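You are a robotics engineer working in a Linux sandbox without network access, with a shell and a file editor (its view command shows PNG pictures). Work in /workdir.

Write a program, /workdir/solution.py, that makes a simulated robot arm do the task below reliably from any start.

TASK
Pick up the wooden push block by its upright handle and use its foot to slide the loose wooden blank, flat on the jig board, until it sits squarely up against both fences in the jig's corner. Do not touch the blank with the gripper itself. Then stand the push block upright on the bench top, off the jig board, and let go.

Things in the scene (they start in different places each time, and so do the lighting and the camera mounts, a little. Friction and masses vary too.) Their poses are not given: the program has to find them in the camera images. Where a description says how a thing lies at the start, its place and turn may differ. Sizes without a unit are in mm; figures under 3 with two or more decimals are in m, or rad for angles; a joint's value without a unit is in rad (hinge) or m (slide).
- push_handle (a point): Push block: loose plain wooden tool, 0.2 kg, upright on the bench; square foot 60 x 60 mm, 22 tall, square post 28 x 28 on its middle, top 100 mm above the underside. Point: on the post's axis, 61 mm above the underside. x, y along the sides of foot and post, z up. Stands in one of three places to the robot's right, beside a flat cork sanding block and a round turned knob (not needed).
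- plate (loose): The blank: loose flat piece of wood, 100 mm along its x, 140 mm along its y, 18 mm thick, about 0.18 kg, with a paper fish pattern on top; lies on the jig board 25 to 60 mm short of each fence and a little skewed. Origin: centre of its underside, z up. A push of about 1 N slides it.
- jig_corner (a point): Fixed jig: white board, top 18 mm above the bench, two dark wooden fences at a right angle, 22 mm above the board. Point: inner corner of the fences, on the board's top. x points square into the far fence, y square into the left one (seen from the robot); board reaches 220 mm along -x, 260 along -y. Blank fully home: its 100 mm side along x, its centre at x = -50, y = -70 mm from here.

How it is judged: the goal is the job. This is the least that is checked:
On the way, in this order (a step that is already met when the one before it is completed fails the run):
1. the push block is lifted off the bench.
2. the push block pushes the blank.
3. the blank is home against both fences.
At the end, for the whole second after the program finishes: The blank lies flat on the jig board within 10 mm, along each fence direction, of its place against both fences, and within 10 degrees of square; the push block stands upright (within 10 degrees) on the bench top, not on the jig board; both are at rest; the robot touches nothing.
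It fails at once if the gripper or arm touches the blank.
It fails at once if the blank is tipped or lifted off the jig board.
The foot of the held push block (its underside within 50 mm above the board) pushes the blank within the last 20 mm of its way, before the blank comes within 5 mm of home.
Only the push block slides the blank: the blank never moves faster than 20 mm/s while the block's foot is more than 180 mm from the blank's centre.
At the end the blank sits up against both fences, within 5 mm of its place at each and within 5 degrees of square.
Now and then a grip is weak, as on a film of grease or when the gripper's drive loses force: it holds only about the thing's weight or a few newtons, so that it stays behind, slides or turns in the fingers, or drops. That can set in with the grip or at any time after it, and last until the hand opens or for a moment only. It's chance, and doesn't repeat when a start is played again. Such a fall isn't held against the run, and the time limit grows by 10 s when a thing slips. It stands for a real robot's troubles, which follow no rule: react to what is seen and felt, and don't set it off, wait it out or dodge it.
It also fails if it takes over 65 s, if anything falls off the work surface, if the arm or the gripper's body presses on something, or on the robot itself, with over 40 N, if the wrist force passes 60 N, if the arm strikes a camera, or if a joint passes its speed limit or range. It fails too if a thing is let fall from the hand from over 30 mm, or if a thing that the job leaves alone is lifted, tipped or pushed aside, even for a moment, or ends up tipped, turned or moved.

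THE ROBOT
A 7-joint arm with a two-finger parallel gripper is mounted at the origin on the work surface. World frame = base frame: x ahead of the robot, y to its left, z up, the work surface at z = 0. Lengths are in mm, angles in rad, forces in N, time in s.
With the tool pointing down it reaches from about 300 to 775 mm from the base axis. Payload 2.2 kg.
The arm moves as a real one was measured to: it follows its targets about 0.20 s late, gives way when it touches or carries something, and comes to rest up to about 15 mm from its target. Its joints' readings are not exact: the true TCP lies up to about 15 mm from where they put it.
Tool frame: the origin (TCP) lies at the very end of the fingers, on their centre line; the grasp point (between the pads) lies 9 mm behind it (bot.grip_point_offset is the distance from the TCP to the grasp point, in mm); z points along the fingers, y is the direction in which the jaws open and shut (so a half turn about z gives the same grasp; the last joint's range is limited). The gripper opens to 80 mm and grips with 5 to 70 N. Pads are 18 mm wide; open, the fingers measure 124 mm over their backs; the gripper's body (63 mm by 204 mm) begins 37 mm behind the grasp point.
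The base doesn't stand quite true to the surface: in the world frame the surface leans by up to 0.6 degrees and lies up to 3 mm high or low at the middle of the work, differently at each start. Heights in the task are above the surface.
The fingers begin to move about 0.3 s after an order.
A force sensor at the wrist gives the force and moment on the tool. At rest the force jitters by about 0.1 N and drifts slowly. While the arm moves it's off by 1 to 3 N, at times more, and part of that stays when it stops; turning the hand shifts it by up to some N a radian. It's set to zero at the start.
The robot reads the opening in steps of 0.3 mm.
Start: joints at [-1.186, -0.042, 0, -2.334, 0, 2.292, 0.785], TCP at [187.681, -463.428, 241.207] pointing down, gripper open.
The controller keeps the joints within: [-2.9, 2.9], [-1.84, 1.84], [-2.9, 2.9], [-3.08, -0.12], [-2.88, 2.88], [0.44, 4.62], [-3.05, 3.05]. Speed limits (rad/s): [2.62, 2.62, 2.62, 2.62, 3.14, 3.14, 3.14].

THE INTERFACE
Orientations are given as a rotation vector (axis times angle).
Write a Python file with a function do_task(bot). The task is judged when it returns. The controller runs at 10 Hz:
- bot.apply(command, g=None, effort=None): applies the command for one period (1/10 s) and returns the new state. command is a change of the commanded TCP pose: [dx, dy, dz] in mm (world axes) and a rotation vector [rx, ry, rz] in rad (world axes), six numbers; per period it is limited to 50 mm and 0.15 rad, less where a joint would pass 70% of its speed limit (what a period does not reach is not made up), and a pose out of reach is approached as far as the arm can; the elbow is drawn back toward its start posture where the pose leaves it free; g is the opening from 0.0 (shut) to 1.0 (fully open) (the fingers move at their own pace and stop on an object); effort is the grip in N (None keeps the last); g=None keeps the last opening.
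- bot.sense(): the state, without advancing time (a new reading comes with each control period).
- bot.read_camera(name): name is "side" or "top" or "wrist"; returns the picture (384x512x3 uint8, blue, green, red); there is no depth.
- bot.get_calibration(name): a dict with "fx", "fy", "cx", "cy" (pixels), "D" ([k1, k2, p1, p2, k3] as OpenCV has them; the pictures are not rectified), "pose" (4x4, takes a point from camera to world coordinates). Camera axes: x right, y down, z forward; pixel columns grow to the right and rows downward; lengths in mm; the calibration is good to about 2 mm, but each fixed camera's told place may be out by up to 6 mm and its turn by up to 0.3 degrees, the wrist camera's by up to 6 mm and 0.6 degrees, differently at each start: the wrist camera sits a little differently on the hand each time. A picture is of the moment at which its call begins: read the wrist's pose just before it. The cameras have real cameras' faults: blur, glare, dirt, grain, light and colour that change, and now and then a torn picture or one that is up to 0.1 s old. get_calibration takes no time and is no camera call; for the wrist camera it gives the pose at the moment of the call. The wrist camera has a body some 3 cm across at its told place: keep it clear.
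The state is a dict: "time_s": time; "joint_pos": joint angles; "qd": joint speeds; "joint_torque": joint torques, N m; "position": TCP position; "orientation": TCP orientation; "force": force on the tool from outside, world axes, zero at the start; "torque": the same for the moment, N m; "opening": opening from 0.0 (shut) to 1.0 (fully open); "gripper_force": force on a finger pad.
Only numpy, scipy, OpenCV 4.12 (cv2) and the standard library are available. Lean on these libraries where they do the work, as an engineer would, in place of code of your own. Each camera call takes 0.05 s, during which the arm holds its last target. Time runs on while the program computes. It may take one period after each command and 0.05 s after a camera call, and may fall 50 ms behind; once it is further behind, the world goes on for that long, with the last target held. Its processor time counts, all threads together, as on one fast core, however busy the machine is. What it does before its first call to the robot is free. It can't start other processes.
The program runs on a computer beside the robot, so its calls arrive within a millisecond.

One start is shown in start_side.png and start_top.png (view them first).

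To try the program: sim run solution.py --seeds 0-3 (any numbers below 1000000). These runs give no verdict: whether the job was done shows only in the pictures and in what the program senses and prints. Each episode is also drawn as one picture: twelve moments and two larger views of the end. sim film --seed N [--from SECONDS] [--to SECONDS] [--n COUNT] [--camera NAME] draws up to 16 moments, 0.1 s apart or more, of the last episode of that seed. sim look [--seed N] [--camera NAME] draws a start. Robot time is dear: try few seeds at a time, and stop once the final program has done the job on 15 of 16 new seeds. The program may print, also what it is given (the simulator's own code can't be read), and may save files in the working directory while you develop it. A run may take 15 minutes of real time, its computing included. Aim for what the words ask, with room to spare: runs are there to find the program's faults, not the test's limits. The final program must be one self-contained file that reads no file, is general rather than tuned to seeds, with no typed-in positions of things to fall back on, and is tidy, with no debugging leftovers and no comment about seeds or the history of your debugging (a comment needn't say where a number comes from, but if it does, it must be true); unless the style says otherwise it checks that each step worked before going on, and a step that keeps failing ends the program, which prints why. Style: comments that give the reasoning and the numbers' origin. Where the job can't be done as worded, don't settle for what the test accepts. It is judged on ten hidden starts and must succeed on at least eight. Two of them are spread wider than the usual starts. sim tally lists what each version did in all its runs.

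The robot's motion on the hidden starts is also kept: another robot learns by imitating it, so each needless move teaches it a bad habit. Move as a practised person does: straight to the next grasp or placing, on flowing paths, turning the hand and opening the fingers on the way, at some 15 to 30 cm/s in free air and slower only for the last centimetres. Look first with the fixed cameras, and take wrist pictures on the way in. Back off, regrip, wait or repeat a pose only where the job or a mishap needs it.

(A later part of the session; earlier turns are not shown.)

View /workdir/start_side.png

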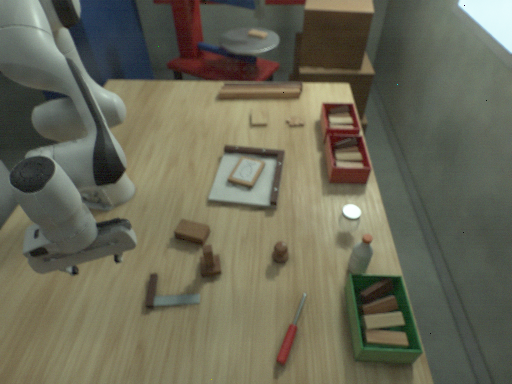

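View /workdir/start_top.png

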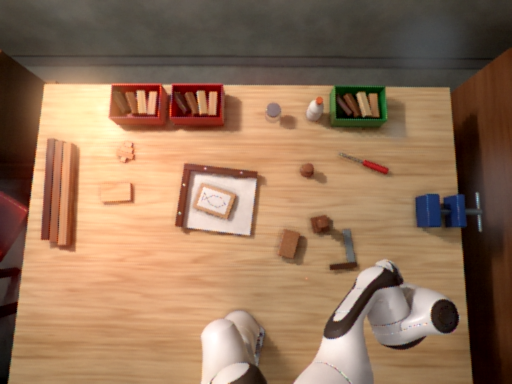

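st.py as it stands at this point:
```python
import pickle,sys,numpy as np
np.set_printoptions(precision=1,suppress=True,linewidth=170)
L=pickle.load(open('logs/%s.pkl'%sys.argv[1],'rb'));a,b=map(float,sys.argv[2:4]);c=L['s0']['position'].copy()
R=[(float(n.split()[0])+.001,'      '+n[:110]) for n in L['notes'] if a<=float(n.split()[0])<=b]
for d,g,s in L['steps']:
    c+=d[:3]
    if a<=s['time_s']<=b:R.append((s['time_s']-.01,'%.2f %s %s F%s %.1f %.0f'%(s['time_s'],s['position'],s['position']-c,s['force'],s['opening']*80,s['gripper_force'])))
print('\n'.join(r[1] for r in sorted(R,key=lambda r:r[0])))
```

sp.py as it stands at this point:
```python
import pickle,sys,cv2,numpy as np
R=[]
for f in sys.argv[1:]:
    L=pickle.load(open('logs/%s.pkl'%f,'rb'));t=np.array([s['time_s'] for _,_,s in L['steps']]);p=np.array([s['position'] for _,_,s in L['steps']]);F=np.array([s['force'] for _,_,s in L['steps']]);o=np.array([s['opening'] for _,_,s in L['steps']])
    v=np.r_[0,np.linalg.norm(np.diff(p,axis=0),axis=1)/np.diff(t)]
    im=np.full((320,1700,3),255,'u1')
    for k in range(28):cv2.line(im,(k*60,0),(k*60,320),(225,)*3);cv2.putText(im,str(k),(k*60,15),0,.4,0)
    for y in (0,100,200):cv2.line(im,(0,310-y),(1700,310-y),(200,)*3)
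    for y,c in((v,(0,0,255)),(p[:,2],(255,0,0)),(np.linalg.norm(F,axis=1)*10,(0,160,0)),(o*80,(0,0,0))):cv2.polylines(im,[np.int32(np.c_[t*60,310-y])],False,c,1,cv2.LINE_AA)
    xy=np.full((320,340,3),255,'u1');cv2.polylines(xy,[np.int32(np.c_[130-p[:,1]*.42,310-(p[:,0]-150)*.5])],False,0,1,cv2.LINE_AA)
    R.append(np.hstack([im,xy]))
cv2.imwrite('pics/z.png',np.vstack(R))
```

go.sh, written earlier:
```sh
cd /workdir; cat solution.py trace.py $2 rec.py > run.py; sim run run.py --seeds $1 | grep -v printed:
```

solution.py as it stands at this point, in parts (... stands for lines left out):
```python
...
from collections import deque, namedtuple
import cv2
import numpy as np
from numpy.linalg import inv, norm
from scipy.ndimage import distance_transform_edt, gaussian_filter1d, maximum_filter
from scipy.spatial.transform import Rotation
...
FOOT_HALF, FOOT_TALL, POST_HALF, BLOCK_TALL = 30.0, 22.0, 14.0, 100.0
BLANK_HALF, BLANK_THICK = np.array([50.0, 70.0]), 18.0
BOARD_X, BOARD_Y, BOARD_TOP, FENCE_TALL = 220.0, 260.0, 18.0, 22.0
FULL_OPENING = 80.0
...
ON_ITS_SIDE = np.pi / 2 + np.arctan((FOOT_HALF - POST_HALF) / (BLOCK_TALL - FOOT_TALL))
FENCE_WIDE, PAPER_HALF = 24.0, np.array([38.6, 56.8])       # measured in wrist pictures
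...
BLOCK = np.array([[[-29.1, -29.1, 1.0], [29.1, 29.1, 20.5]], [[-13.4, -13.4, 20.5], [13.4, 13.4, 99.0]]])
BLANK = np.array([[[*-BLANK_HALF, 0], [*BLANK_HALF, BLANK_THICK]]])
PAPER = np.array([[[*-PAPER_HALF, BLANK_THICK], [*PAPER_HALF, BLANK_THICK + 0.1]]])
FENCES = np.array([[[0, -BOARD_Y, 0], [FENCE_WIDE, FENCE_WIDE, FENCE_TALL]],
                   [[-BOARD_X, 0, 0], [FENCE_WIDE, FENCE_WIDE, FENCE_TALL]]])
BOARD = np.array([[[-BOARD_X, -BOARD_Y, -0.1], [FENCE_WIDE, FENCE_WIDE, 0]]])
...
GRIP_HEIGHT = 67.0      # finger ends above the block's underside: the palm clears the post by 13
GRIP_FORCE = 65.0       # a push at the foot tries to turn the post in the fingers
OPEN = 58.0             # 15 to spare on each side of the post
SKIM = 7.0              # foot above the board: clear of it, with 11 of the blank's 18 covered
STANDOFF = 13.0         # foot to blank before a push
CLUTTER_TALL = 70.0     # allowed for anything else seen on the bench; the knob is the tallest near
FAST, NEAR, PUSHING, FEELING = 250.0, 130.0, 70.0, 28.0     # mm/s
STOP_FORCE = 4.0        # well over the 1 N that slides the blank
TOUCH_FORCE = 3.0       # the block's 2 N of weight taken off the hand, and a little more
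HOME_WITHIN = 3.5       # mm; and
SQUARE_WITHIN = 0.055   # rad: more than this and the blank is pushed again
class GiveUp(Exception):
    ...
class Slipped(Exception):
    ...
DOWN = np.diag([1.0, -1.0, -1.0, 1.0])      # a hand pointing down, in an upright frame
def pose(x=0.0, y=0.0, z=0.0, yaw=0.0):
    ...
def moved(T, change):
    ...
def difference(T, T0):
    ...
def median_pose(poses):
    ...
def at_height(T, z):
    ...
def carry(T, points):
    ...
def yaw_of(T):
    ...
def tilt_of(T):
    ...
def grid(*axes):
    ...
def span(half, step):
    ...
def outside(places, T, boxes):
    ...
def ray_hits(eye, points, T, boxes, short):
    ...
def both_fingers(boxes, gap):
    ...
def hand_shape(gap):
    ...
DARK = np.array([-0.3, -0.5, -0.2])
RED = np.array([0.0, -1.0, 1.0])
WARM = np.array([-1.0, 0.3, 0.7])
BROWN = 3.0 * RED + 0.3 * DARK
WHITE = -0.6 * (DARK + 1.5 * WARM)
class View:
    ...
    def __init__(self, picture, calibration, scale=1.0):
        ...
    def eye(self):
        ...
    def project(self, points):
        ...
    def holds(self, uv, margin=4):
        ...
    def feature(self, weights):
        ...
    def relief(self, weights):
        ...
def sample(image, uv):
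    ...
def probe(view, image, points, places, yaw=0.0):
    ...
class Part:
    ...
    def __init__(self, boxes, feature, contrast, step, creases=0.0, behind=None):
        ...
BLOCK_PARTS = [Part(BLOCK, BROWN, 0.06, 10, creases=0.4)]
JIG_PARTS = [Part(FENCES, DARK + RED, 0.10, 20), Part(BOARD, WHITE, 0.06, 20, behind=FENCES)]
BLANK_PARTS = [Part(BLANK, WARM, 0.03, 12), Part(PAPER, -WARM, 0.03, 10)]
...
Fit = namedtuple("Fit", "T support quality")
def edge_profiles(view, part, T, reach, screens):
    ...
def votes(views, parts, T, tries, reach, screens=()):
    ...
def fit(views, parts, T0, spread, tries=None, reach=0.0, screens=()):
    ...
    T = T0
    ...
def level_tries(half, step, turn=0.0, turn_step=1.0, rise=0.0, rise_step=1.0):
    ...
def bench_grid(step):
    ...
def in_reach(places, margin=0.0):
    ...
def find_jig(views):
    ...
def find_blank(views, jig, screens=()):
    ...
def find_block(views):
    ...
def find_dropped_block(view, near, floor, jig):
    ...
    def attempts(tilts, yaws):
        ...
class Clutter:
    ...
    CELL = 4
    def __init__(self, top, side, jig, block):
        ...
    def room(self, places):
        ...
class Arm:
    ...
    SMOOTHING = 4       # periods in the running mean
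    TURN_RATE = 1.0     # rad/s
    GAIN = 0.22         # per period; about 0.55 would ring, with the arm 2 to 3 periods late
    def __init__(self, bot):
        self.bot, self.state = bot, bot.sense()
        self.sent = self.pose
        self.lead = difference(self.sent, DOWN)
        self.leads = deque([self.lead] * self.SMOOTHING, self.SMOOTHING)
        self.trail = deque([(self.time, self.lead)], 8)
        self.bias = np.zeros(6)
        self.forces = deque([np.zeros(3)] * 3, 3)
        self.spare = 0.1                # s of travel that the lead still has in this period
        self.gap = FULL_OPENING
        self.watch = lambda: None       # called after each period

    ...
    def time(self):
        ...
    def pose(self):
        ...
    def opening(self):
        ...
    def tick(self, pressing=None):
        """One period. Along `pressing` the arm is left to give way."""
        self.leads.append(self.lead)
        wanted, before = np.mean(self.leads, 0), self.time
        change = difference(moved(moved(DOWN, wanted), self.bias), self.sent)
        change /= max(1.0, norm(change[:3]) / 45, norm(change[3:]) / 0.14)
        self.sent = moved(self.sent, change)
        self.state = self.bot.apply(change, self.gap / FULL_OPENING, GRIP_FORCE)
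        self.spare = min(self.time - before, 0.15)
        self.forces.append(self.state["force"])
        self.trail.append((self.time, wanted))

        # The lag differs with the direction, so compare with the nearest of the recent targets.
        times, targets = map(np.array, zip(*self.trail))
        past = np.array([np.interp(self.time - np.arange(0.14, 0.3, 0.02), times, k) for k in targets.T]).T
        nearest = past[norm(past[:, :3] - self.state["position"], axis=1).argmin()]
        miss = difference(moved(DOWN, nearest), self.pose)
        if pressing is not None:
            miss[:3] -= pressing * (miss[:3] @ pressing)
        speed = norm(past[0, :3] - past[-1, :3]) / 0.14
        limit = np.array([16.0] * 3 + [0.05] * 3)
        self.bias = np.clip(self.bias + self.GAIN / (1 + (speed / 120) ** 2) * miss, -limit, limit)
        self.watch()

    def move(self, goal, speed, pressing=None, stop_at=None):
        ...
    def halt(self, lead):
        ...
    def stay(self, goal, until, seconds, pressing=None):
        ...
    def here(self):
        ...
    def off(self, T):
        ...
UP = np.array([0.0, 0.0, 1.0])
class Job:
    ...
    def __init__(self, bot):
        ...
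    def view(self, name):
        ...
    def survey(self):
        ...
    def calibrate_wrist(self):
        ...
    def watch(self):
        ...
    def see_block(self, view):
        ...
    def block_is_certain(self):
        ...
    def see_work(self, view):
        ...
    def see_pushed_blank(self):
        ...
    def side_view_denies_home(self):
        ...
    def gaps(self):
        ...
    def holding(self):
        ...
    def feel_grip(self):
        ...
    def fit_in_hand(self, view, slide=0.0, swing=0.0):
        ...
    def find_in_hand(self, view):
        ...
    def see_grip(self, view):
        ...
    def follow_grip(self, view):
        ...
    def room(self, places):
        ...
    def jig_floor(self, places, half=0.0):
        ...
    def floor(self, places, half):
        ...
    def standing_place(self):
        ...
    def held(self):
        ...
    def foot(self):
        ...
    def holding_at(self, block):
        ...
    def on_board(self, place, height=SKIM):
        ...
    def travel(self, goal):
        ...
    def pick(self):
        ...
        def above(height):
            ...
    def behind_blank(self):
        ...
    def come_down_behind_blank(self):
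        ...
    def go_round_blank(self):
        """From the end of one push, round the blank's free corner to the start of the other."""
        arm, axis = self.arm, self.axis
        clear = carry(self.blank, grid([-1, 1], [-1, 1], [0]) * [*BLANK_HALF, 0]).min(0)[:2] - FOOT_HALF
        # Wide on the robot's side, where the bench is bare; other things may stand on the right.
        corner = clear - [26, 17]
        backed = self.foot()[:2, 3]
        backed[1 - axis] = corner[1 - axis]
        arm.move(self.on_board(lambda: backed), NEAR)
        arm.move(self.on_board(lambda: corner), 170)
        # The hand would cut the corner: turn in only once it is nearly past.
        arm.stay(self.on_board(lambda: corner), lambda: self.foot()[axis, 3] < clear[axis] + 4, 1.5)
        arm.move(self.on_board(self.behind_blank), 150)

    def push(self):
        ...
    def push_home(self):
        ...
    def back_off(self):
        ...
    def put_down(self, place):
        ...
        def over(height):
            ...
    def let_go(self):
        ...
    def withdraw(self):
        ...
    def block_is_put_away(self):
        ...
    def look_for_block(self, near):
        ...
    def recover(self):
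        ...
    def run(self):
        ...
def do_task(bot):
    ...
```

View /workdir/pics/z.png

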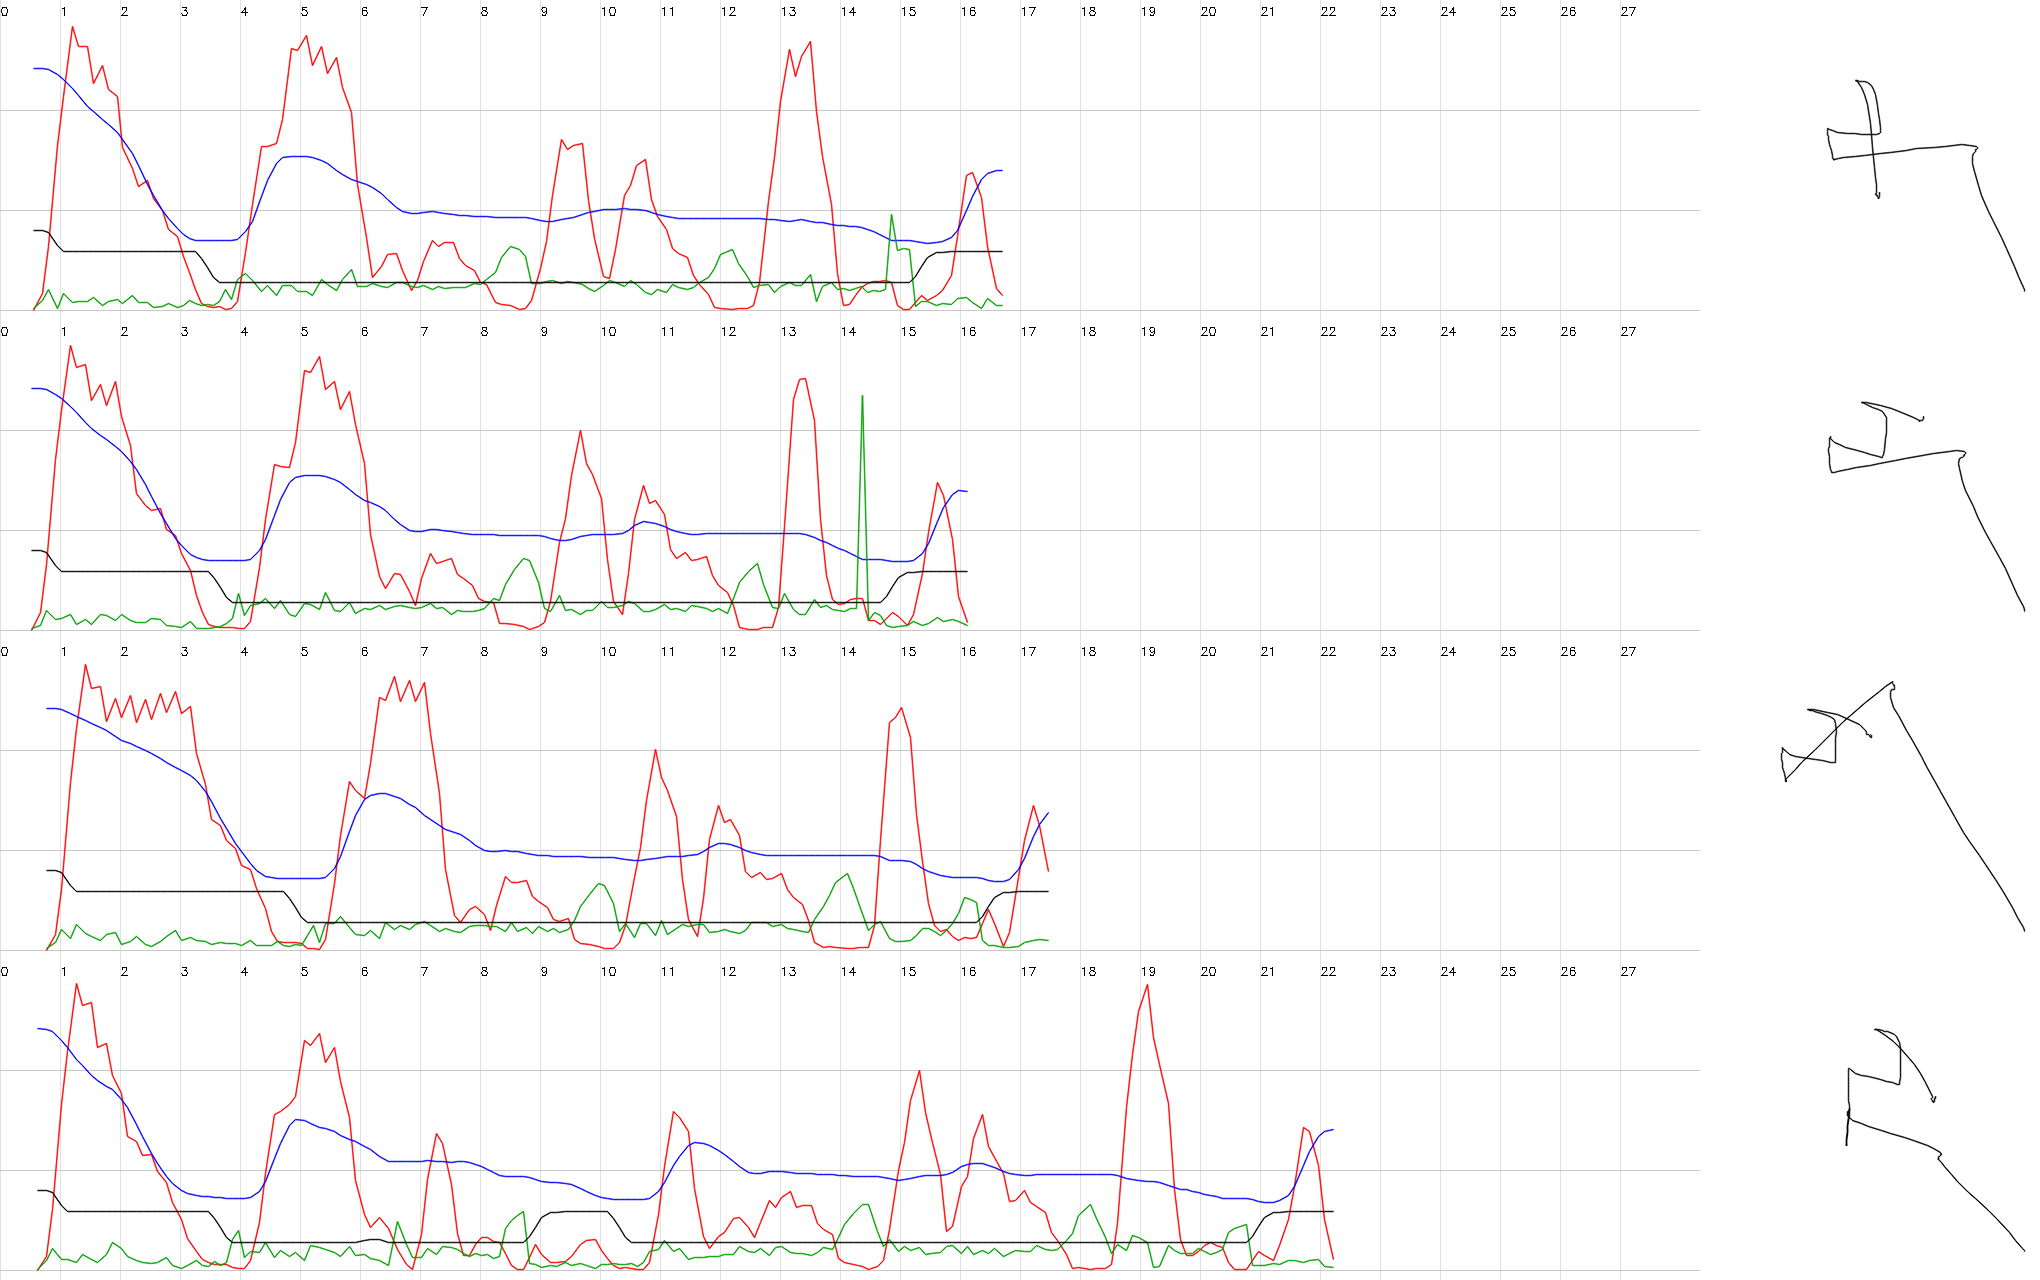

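```bash
cd /workdir; cat > t9.py <<'E'
import pickle,glob,numpy as np
np.set_printoptions(precision=3,suppress=True,linewidth=170)
X=[];Y=[];X2=[]
for f in '4473334699 4470644530 4510973924 4472174082 4508059021 4508957871 4214191734 4215607440 4242422290'.split():
    L=pickle.load(open('logs/%s.pkl'%f,'rb'));S=L['steps']
    t=np.array([s['time_s'] for _,_,s in S]);p=np.array([s['position'] for _,_,s in S]);c=L['s0']['position']+np.cumsum([d[:3] for d,_,_ in S],0)
    F=np.array([s['force'] for _,_,s in S]);g=np.array([s['gripper_force'] for _,_,s in S])
    cd=lambda dt:np.array([np.interp(t-dt,t,k) for k in c.T]).T
    r=lambda a:np.linalg.norm(a[:,:2],axis=1)
    vr=(r(cd(.15))-r(cd(.25)))/.1;ar=(r(cd(.05))-2*r(cd(.2))+r(cd(.35)))/.15**2
    rr=r(cd(.2));state=np.zeros(len(t))
    for i in range(1,len(t)):state[i]=np.clip(state[i-1]+(rr[i]-rr[i-1])/5,-1,1)
    ok=(g>50)&(abs(cd(0)[:,2]-cd(.5)[:,2])<8)&(p[:,2]<112)&(p[:,2]>85)&(abs(F[:,2]+2)<1.5)
    X.append(np.c_[0*t+1,state,vr,ar][ok]);Y.append((p-cd(.2))[ok,2])
X=np.vstack(X);Y=np.concatenate(Y);print(Y.std())
for k in ([0,1],[0,2],[0,1,2],[0,1,2,3]):
    w=np.linalg.lstsq(X[:,k],Y,rcond=None)[0];print(k,w,(Y-X[:,k]@w).std(),abs(Y-X[:,k]@w).max())
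E
python3 t9.py; python3 st.py 4470644530 8.6 11.7 | grep -v find_in
```

```text
4.161743512439169
[0, 1] [-6.56   4.237] 2.1564627156674385 6.250135773422797
[0, 2] [-5.491  0.051] 2.546194627833132 7.747119472076878
[0, 1, 2] [-6.363  2.925  0.025] 1.8126960845828795 6.806393839120676
[0, 1, 2, 3] [-6.312  2.678  0.027 -0.003] 1.7002291490232604 6.386414077244494
8.72 [536.3  -0.6  94.6] [-14.5   0.9  -5.7] F[-7.1  0.3  0.3] 27.4 65
8.82 [536.3  -0.5  94.6] [-8.4  0.2 -6.2] F[-7.  -0.   0.1] 27.4 65
8.97 [536.   -0.3  94.3] [-0.1  0.8 -7. ] F[-4.8 -0.3 -0.4] 27.4 65
9.07 [535.5  -0.3  93.7] [11.8  7.2 -7.9] F[-2.  -0.  -0.7] 27.4 65
9.17 [533.9  -1.8  92. ] [ 19.   16.9 -10.1] F[ 0.6  0.9 -1.6] 27.4 65
9.32 [525.7 -11.8  89.6] [ 15.4  22.7 -13.1] F[-0.3 -0.3 -3.4] 27.4 65
9.42 [520.1 -21.4  89.7] [ 13.7  33.5 -13.6] F[-0.5  0.3 -1.9] 27.4 65
9.52 [515.4 -36.2  91. ] [ 13.2  36.9 -13.2] F[-1.   0.7 -1.7] 27.4 65
9.67 [509.1 -65.3  93.4] [ 10.9  26.4 -11.3] F[-0.3 -0.5 -1.4] 27.4 65
9.77 [505.5 -81.5  94.5] [ 10.5  26.3 -10.4] F[-0.4 -0.7 -1.8] 27.4 65
9.87 [501.9 -96.6  95.1] [  9.4  21.1 -10. ] F[-0.7 -0.4 -1.8] 27.4 65
10.02 [ 497.2 -115.8   95.5] [ 6.4  7.6 -9.7] F[-1.3 -0.7 -2.5] 27.4 65
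10.12 [ 495.3 -122.5   95.6] [-0.   2.9 -9.7] F[-0.8 -0.9 -1.9] 27.4 65
10.22 [ 494.6 -125.3   95.6] [-8.8  0.9 -9.9] F[-0.3 -0.6 -2.1] 27.4 65
10.37 [ 496.5 -126.    97. ] [-19.4   2.   -8.8] F[-0.   0.1 -2.4] 27.4 65
10.47 [ 501.2 -127.2   99.9] [-33.3   3.2  -5.8] F[-0.8 -1.  -2.6] 27.4 65
10.57 [ 511.2 -129.5  104. ] [-40.    2.9  -1.3] F[-0.6 -0.7 -2.5] 27.4 65
10.72 [ 532.1 -133.2  108. ] [-35.2   0.8   3.4] F[ 0.2 -0.7 -1.7] 27.4 65
10.82 [ 544.7 -134.8  107.7] [-35.8  -2.2   4. ] F[-0.9 -0.9 -1.4] 27.4 65
10.92 [ 557.6 -135.5  106.5] [-31.1  -6.6   4. ] F[-0.1  0.  -2. ] 27.4 65
11.07 [ 574.5 -133.4  103.3] [-19.  -10.3   1.9] F[ 0.1 -0.5 -2.5] 27.4 65
11.17 [ 581.4 -130.2  100.7] [-14.7 -15.6   0.1] F[ 0.4 -0.7 -1.9] 27.4 65
11.27 [ 586.  -125.4   98.3] [-13.  -18.1  -1.5] F[-0.2 -1.3 -1.7] 27.4 65
11.42 [ 591.  -115.1   96.3] [-10.9 -15.3  -3.3] F[-0.5 -0.5 -1.8] 27.4 65
11.52 [ 593.4 -108.6   95.8] [-11.3 -17.1  -3.8] F[-0.4 -1.  -2.2] 27.4 65
11.62 [ 595.9 -102.    95.8] [-11.2 -16.9  -4.1] F[-0.1 -1.5 -1.8] 27.4 65
```

```bash
cd /workdir; python3 - <<'E'
s=open('solution.py').read()
def rep(a,b):
    global s
    assert s.count(a)==1,(s.count(a),a); s=s.replace(a,b)
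rep('''        change = difference(moved(moved(DOWN, wanted), self.bias), self.sent)
''','''        # Joint friction lifts the hand when it reaches out and drops it when it draws in: by
        # 3 mm plus 0.025 s of the radial speed (fitted to logged motion near the bench).
        outward = norm(wanted[:2]) - norm(self.trail[-1][1][:2])
        self.reaching = np.clip(self.reaching + outward / 5, -1, 1)
        lift = 3 * self.reaching + 0.025 * np.clip(outward / self.period, -200, 200)
        change = difference(moved(pose(z=-lift) @ moved(DOWN, wanted), self.bias), self.sent)
''')
rep("self.spare = min(self.time - before, 0.15)","self.spare = self.period = min(self.time - before, 0.15)")
rep('''        self.spare = 0.1                # s of travel that the lead still has in this period
''','''        self.reaching = 0.0             # +1 when last moving away from the base, -1 toward it
        self.period = 0.1               # longer when a picture was taken
        self.spare = 0.1                # s of travel that the lead still has in this period
''')
rep('''        arm.move(self.on_board(self.behind_blank), 150)
''','''        arm.move(self.on_board(self.behind_blank), 150)
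        arm.stay(arm.here(), lambda: self.foot()[2, 3] < SKIM + 5, 1.0)     # not over the blank
''')
open('solution.py','w').write(s)
E
sed -i 's/LO,HI=.*/LO,HI=0.75,1.6/' inj.py; sh go.sh 30-35 inj.py > out.txt; grep -v -e survey -e come_down out.txt | cut -c1-150; python3 sp.py $(grep LOG out.txt | awk '{print $2}')
```

View /workdir/pics/z.png

```text
seed 30: ran (9.41 s, 1.16 s of it while the program computed)
  peaks (forces smoothed over 0.04 s; joint_speed as a share of its limit): {'wrist_N': 2.92, 'joint_speed': 0.23}
    4.06 pick True grip [-0.9 65.1  0.2] z 4.2
    inject at 5.1
    At 5.5 s the fingers have lost their force.
    7.36 look_for_block [-238.3 -273.1   16.9  127.7   26.8  -99. ] tilt 104
    Giving up: the push block lies on its side
    LOG 4801399488
seed 31: ran (27.49 s, 2.74 s of it while the program computed)
  peaks (forces smoothed over 0.04 s; joint_speed as a share of its limit): {'wrist_N': 21.06, 'joint_speed': 0.64}
    4.49 pick True grip [-2.6 64.9 -0.2] z 3.0
    inject at 5.5
    At 5.9 s the fingers have lost their force.
    8.09 look_for_block [-189.9 -184.4    7.3   22.1    1.5 -158.8] tilt 16
    11.83 pick True grip [-1.7 67.3 -0.3] z 27.0
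    14.43 push 0 True blank [  0.  -57.4   0. ] foot [-129.8 -120.3   13.8    0.4   -0.2   -0.3] F [-6.  -0.6 11.2]
    14.43 see_pushed_blank True [ -1.  -53.4  -0.2]
    19.58 push 1 True blank [-1.  -2.3  0. ] foot [ -43.6 -172.3   12.6   -0.3   -0.8   -0. ] F [ 0.1 -8.3 15.5]
    19.58 see_pushed_blank True [-1.7  2.2  0.3]
    21.18 release foot [-117.3 -307.3   -5.8    0.     1.2   -0.1]
    24.03 withdraw False [-117.3 -307.3  -18.     0.     0.    -0.1]
    24.98 look_for_block [  -4.  -140.5   27.  -133.8   -1.6  101.2] tilt 105
    Giving up: the push block lies on its side
    LOG 4834960901
seed 32: ran (8.54 s, 0.69 s of it while the program computed)
  peaks (forces smoothed over 0.04 s; joint_speed as a share of its limit): {'wrist_N': 2.87, 'joint_speed': 0.2}
    3.71 pick True grip [-1.2 65.1  0.2] z 4.4
    inject at 4.9
    At 5.4 s the fingers have lost their force.
    6.86 look_for_block [-184.8 -391.3   17.2  130.7   16.1 -107.1] tilt 101
    Giving up: the push block lies on its side
    LOG 4800237084
seed 33: ran (22.44 s, 0.74 s of it while the program computed)
  peaks (forces smoothed over 0.04 s; joint_speed as a share of its limit): {'wrist_N': 7.55, 'joint_speed': 0.23}
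    4.59 pick True grip [-2.2 65.5 -0.1] z 2.6
    inject at 5.8
    At 4.8 s the fingers have lost their force.
    4.89 release foot [  -8.1 -364.1  -16.5   -0.7   -0.1  -18.3]
    7.09 pick True grip [-1.3 63.8  0.2] z 2.7
    At 7.3 s the fingers have lost their force.
    7.39 release foot [  -9.1 -364.   -13.7   -0.    -0.4  -19.2]
    8.99 pick True grip [ 1.3 67.   0.1] z 3.0
    13.54 push 0 True blank [ -1.9 -47.4   0. ] foot [-131.9 -111.4    5.1   -0.3    0.9   -0.4] F [-6.2 -0.1 -0.6]
    13.54 see_pushed_blank True [ -2.6 -44.   -0.4]
    17.24 push 1 True blank [-2.6 -2.   0. ] foot [ -50.7 -172.     6.7    0.2    0.     0. ] F [-0.8 -5.5 -3.2]
    17.24 see_pushed_blank True [-0.9 -1.3  0.3]
    19.24 release foot [ -49.4 -317.5  -18.4    0.     0.1    0.1]
    21.09 withdraw True [ -47.5 -319.5  -18.1   -0.    -0.    -0.6]
    LOG 4825782362
seed 34: ran (23.04 s, 0.49 s of it while the program computed)
  peaks (forces smoothed over 0.04 s; joint_speed as a share of its limit): {'wrist_N': 6.72, 'joint_speed': 0.21}
    3.92 pick True grip [-1.  67.1 -0.1] z -0.9
    inject at 4.7
    At 5.2 s the fingers have lost their force.
    6.92 look_for_block [-191.8 -391.5  -12.6    0.    -0.    37.9] tilt 0
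    9.49 pick True grip [-2.1 69.1 -0. ] z -3.3
    13.94 push 0 True blank [ -1.4 -32.9   0. ] foot [-131.4  -96.5    4.2   -0.2    1.    -0.1] F [-5.5  0.3 -1.1]
    13.94 see_pushed_blank True [ -3.3 -31.3  -0.9]
    17.49 push 1 True blank [-3.3 -5.5 -0.2] foot [ -52.2 -175.5    6.4    0.1    0.1   -0. ] F [-0.6 -4.1 -1.8]
    17.49 see_pushed_blank True [-2.8 -0.4  0.7]
    19.74 release foot [ -48.6 -318.8  -20.9   -0.    -0.1    0.1]
    21.74 withdraw True [ -48.1 -321.9  -18.5   -0.     0.    -0.8]
    LOG 4842346046
seed 35: ran (28.35 s, 0.75 s of it while the program computed)
  peaks (forces smoothed over 0.04 s; joint_speed as a share of its limit): {'wrist_N': 7.47, 'joint_speed': 0.3}
    5.02 pick True grip [-2.7 65.  -0.1] z 3.1
    inject at 6.6
    At 7.1 s the fingers have lost their force.
    8.57 look_for_block [-188.9 -154.4    1.6    0.     0.    -4.5] tilt 0
    11.05 pick True grip [-0.8 66.4  0. ] z 23.1
    At 11.8 s the fingers have lost their force.
    13.60 release foot [-189.  -169.1    1.6   -0.1   -0.1    0.1]
    15.30 pick True grip [-3.7 63.3  0.2] z 23.2
    19.05 push 0 True blank [ -0.2 -60.8   0. ] foot [-130.2 -123.9    5.     0.2    1.2   -0.1] F [-5.4 -1.3 -0.7]
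    19.05 see_pushed_blank True [ -1.6 -60.7  -0.4]
    23.10 push 1 True blank [-1.6 -4.4  0. ] foot [ -50.3 -174.4    7.4    0.2   -0.    -0.3] F [ 0.9 -5.9 -1.7]
    23.10 see_pushed_blank True [-0.2 -0.9  0.1]
    25.15 release foot [ -51.1 -316.5  -18.7   -0.2    0.8    0.1]
    27.00 withdraw True [ -49.5 -320.1  -19.1   -0.    -0.    -0.2]
    LOG 4856817205
seed 30 drawn, picture: /workdir/pics/film_50_30.png
seed 31 drawn, picture: /workdir/pics/film_50_31.png
seed 32 drawn, picture: /workdir/pics/film_50_32.png
seed 33 drawn, picture: /workdir/pics/film_50_33.png
seed 34 drawn, picture: /workdir/pics/film_50_34.png
seed 35 drawn, picture: /workdir/pics/film_50_35.png
6 run
```

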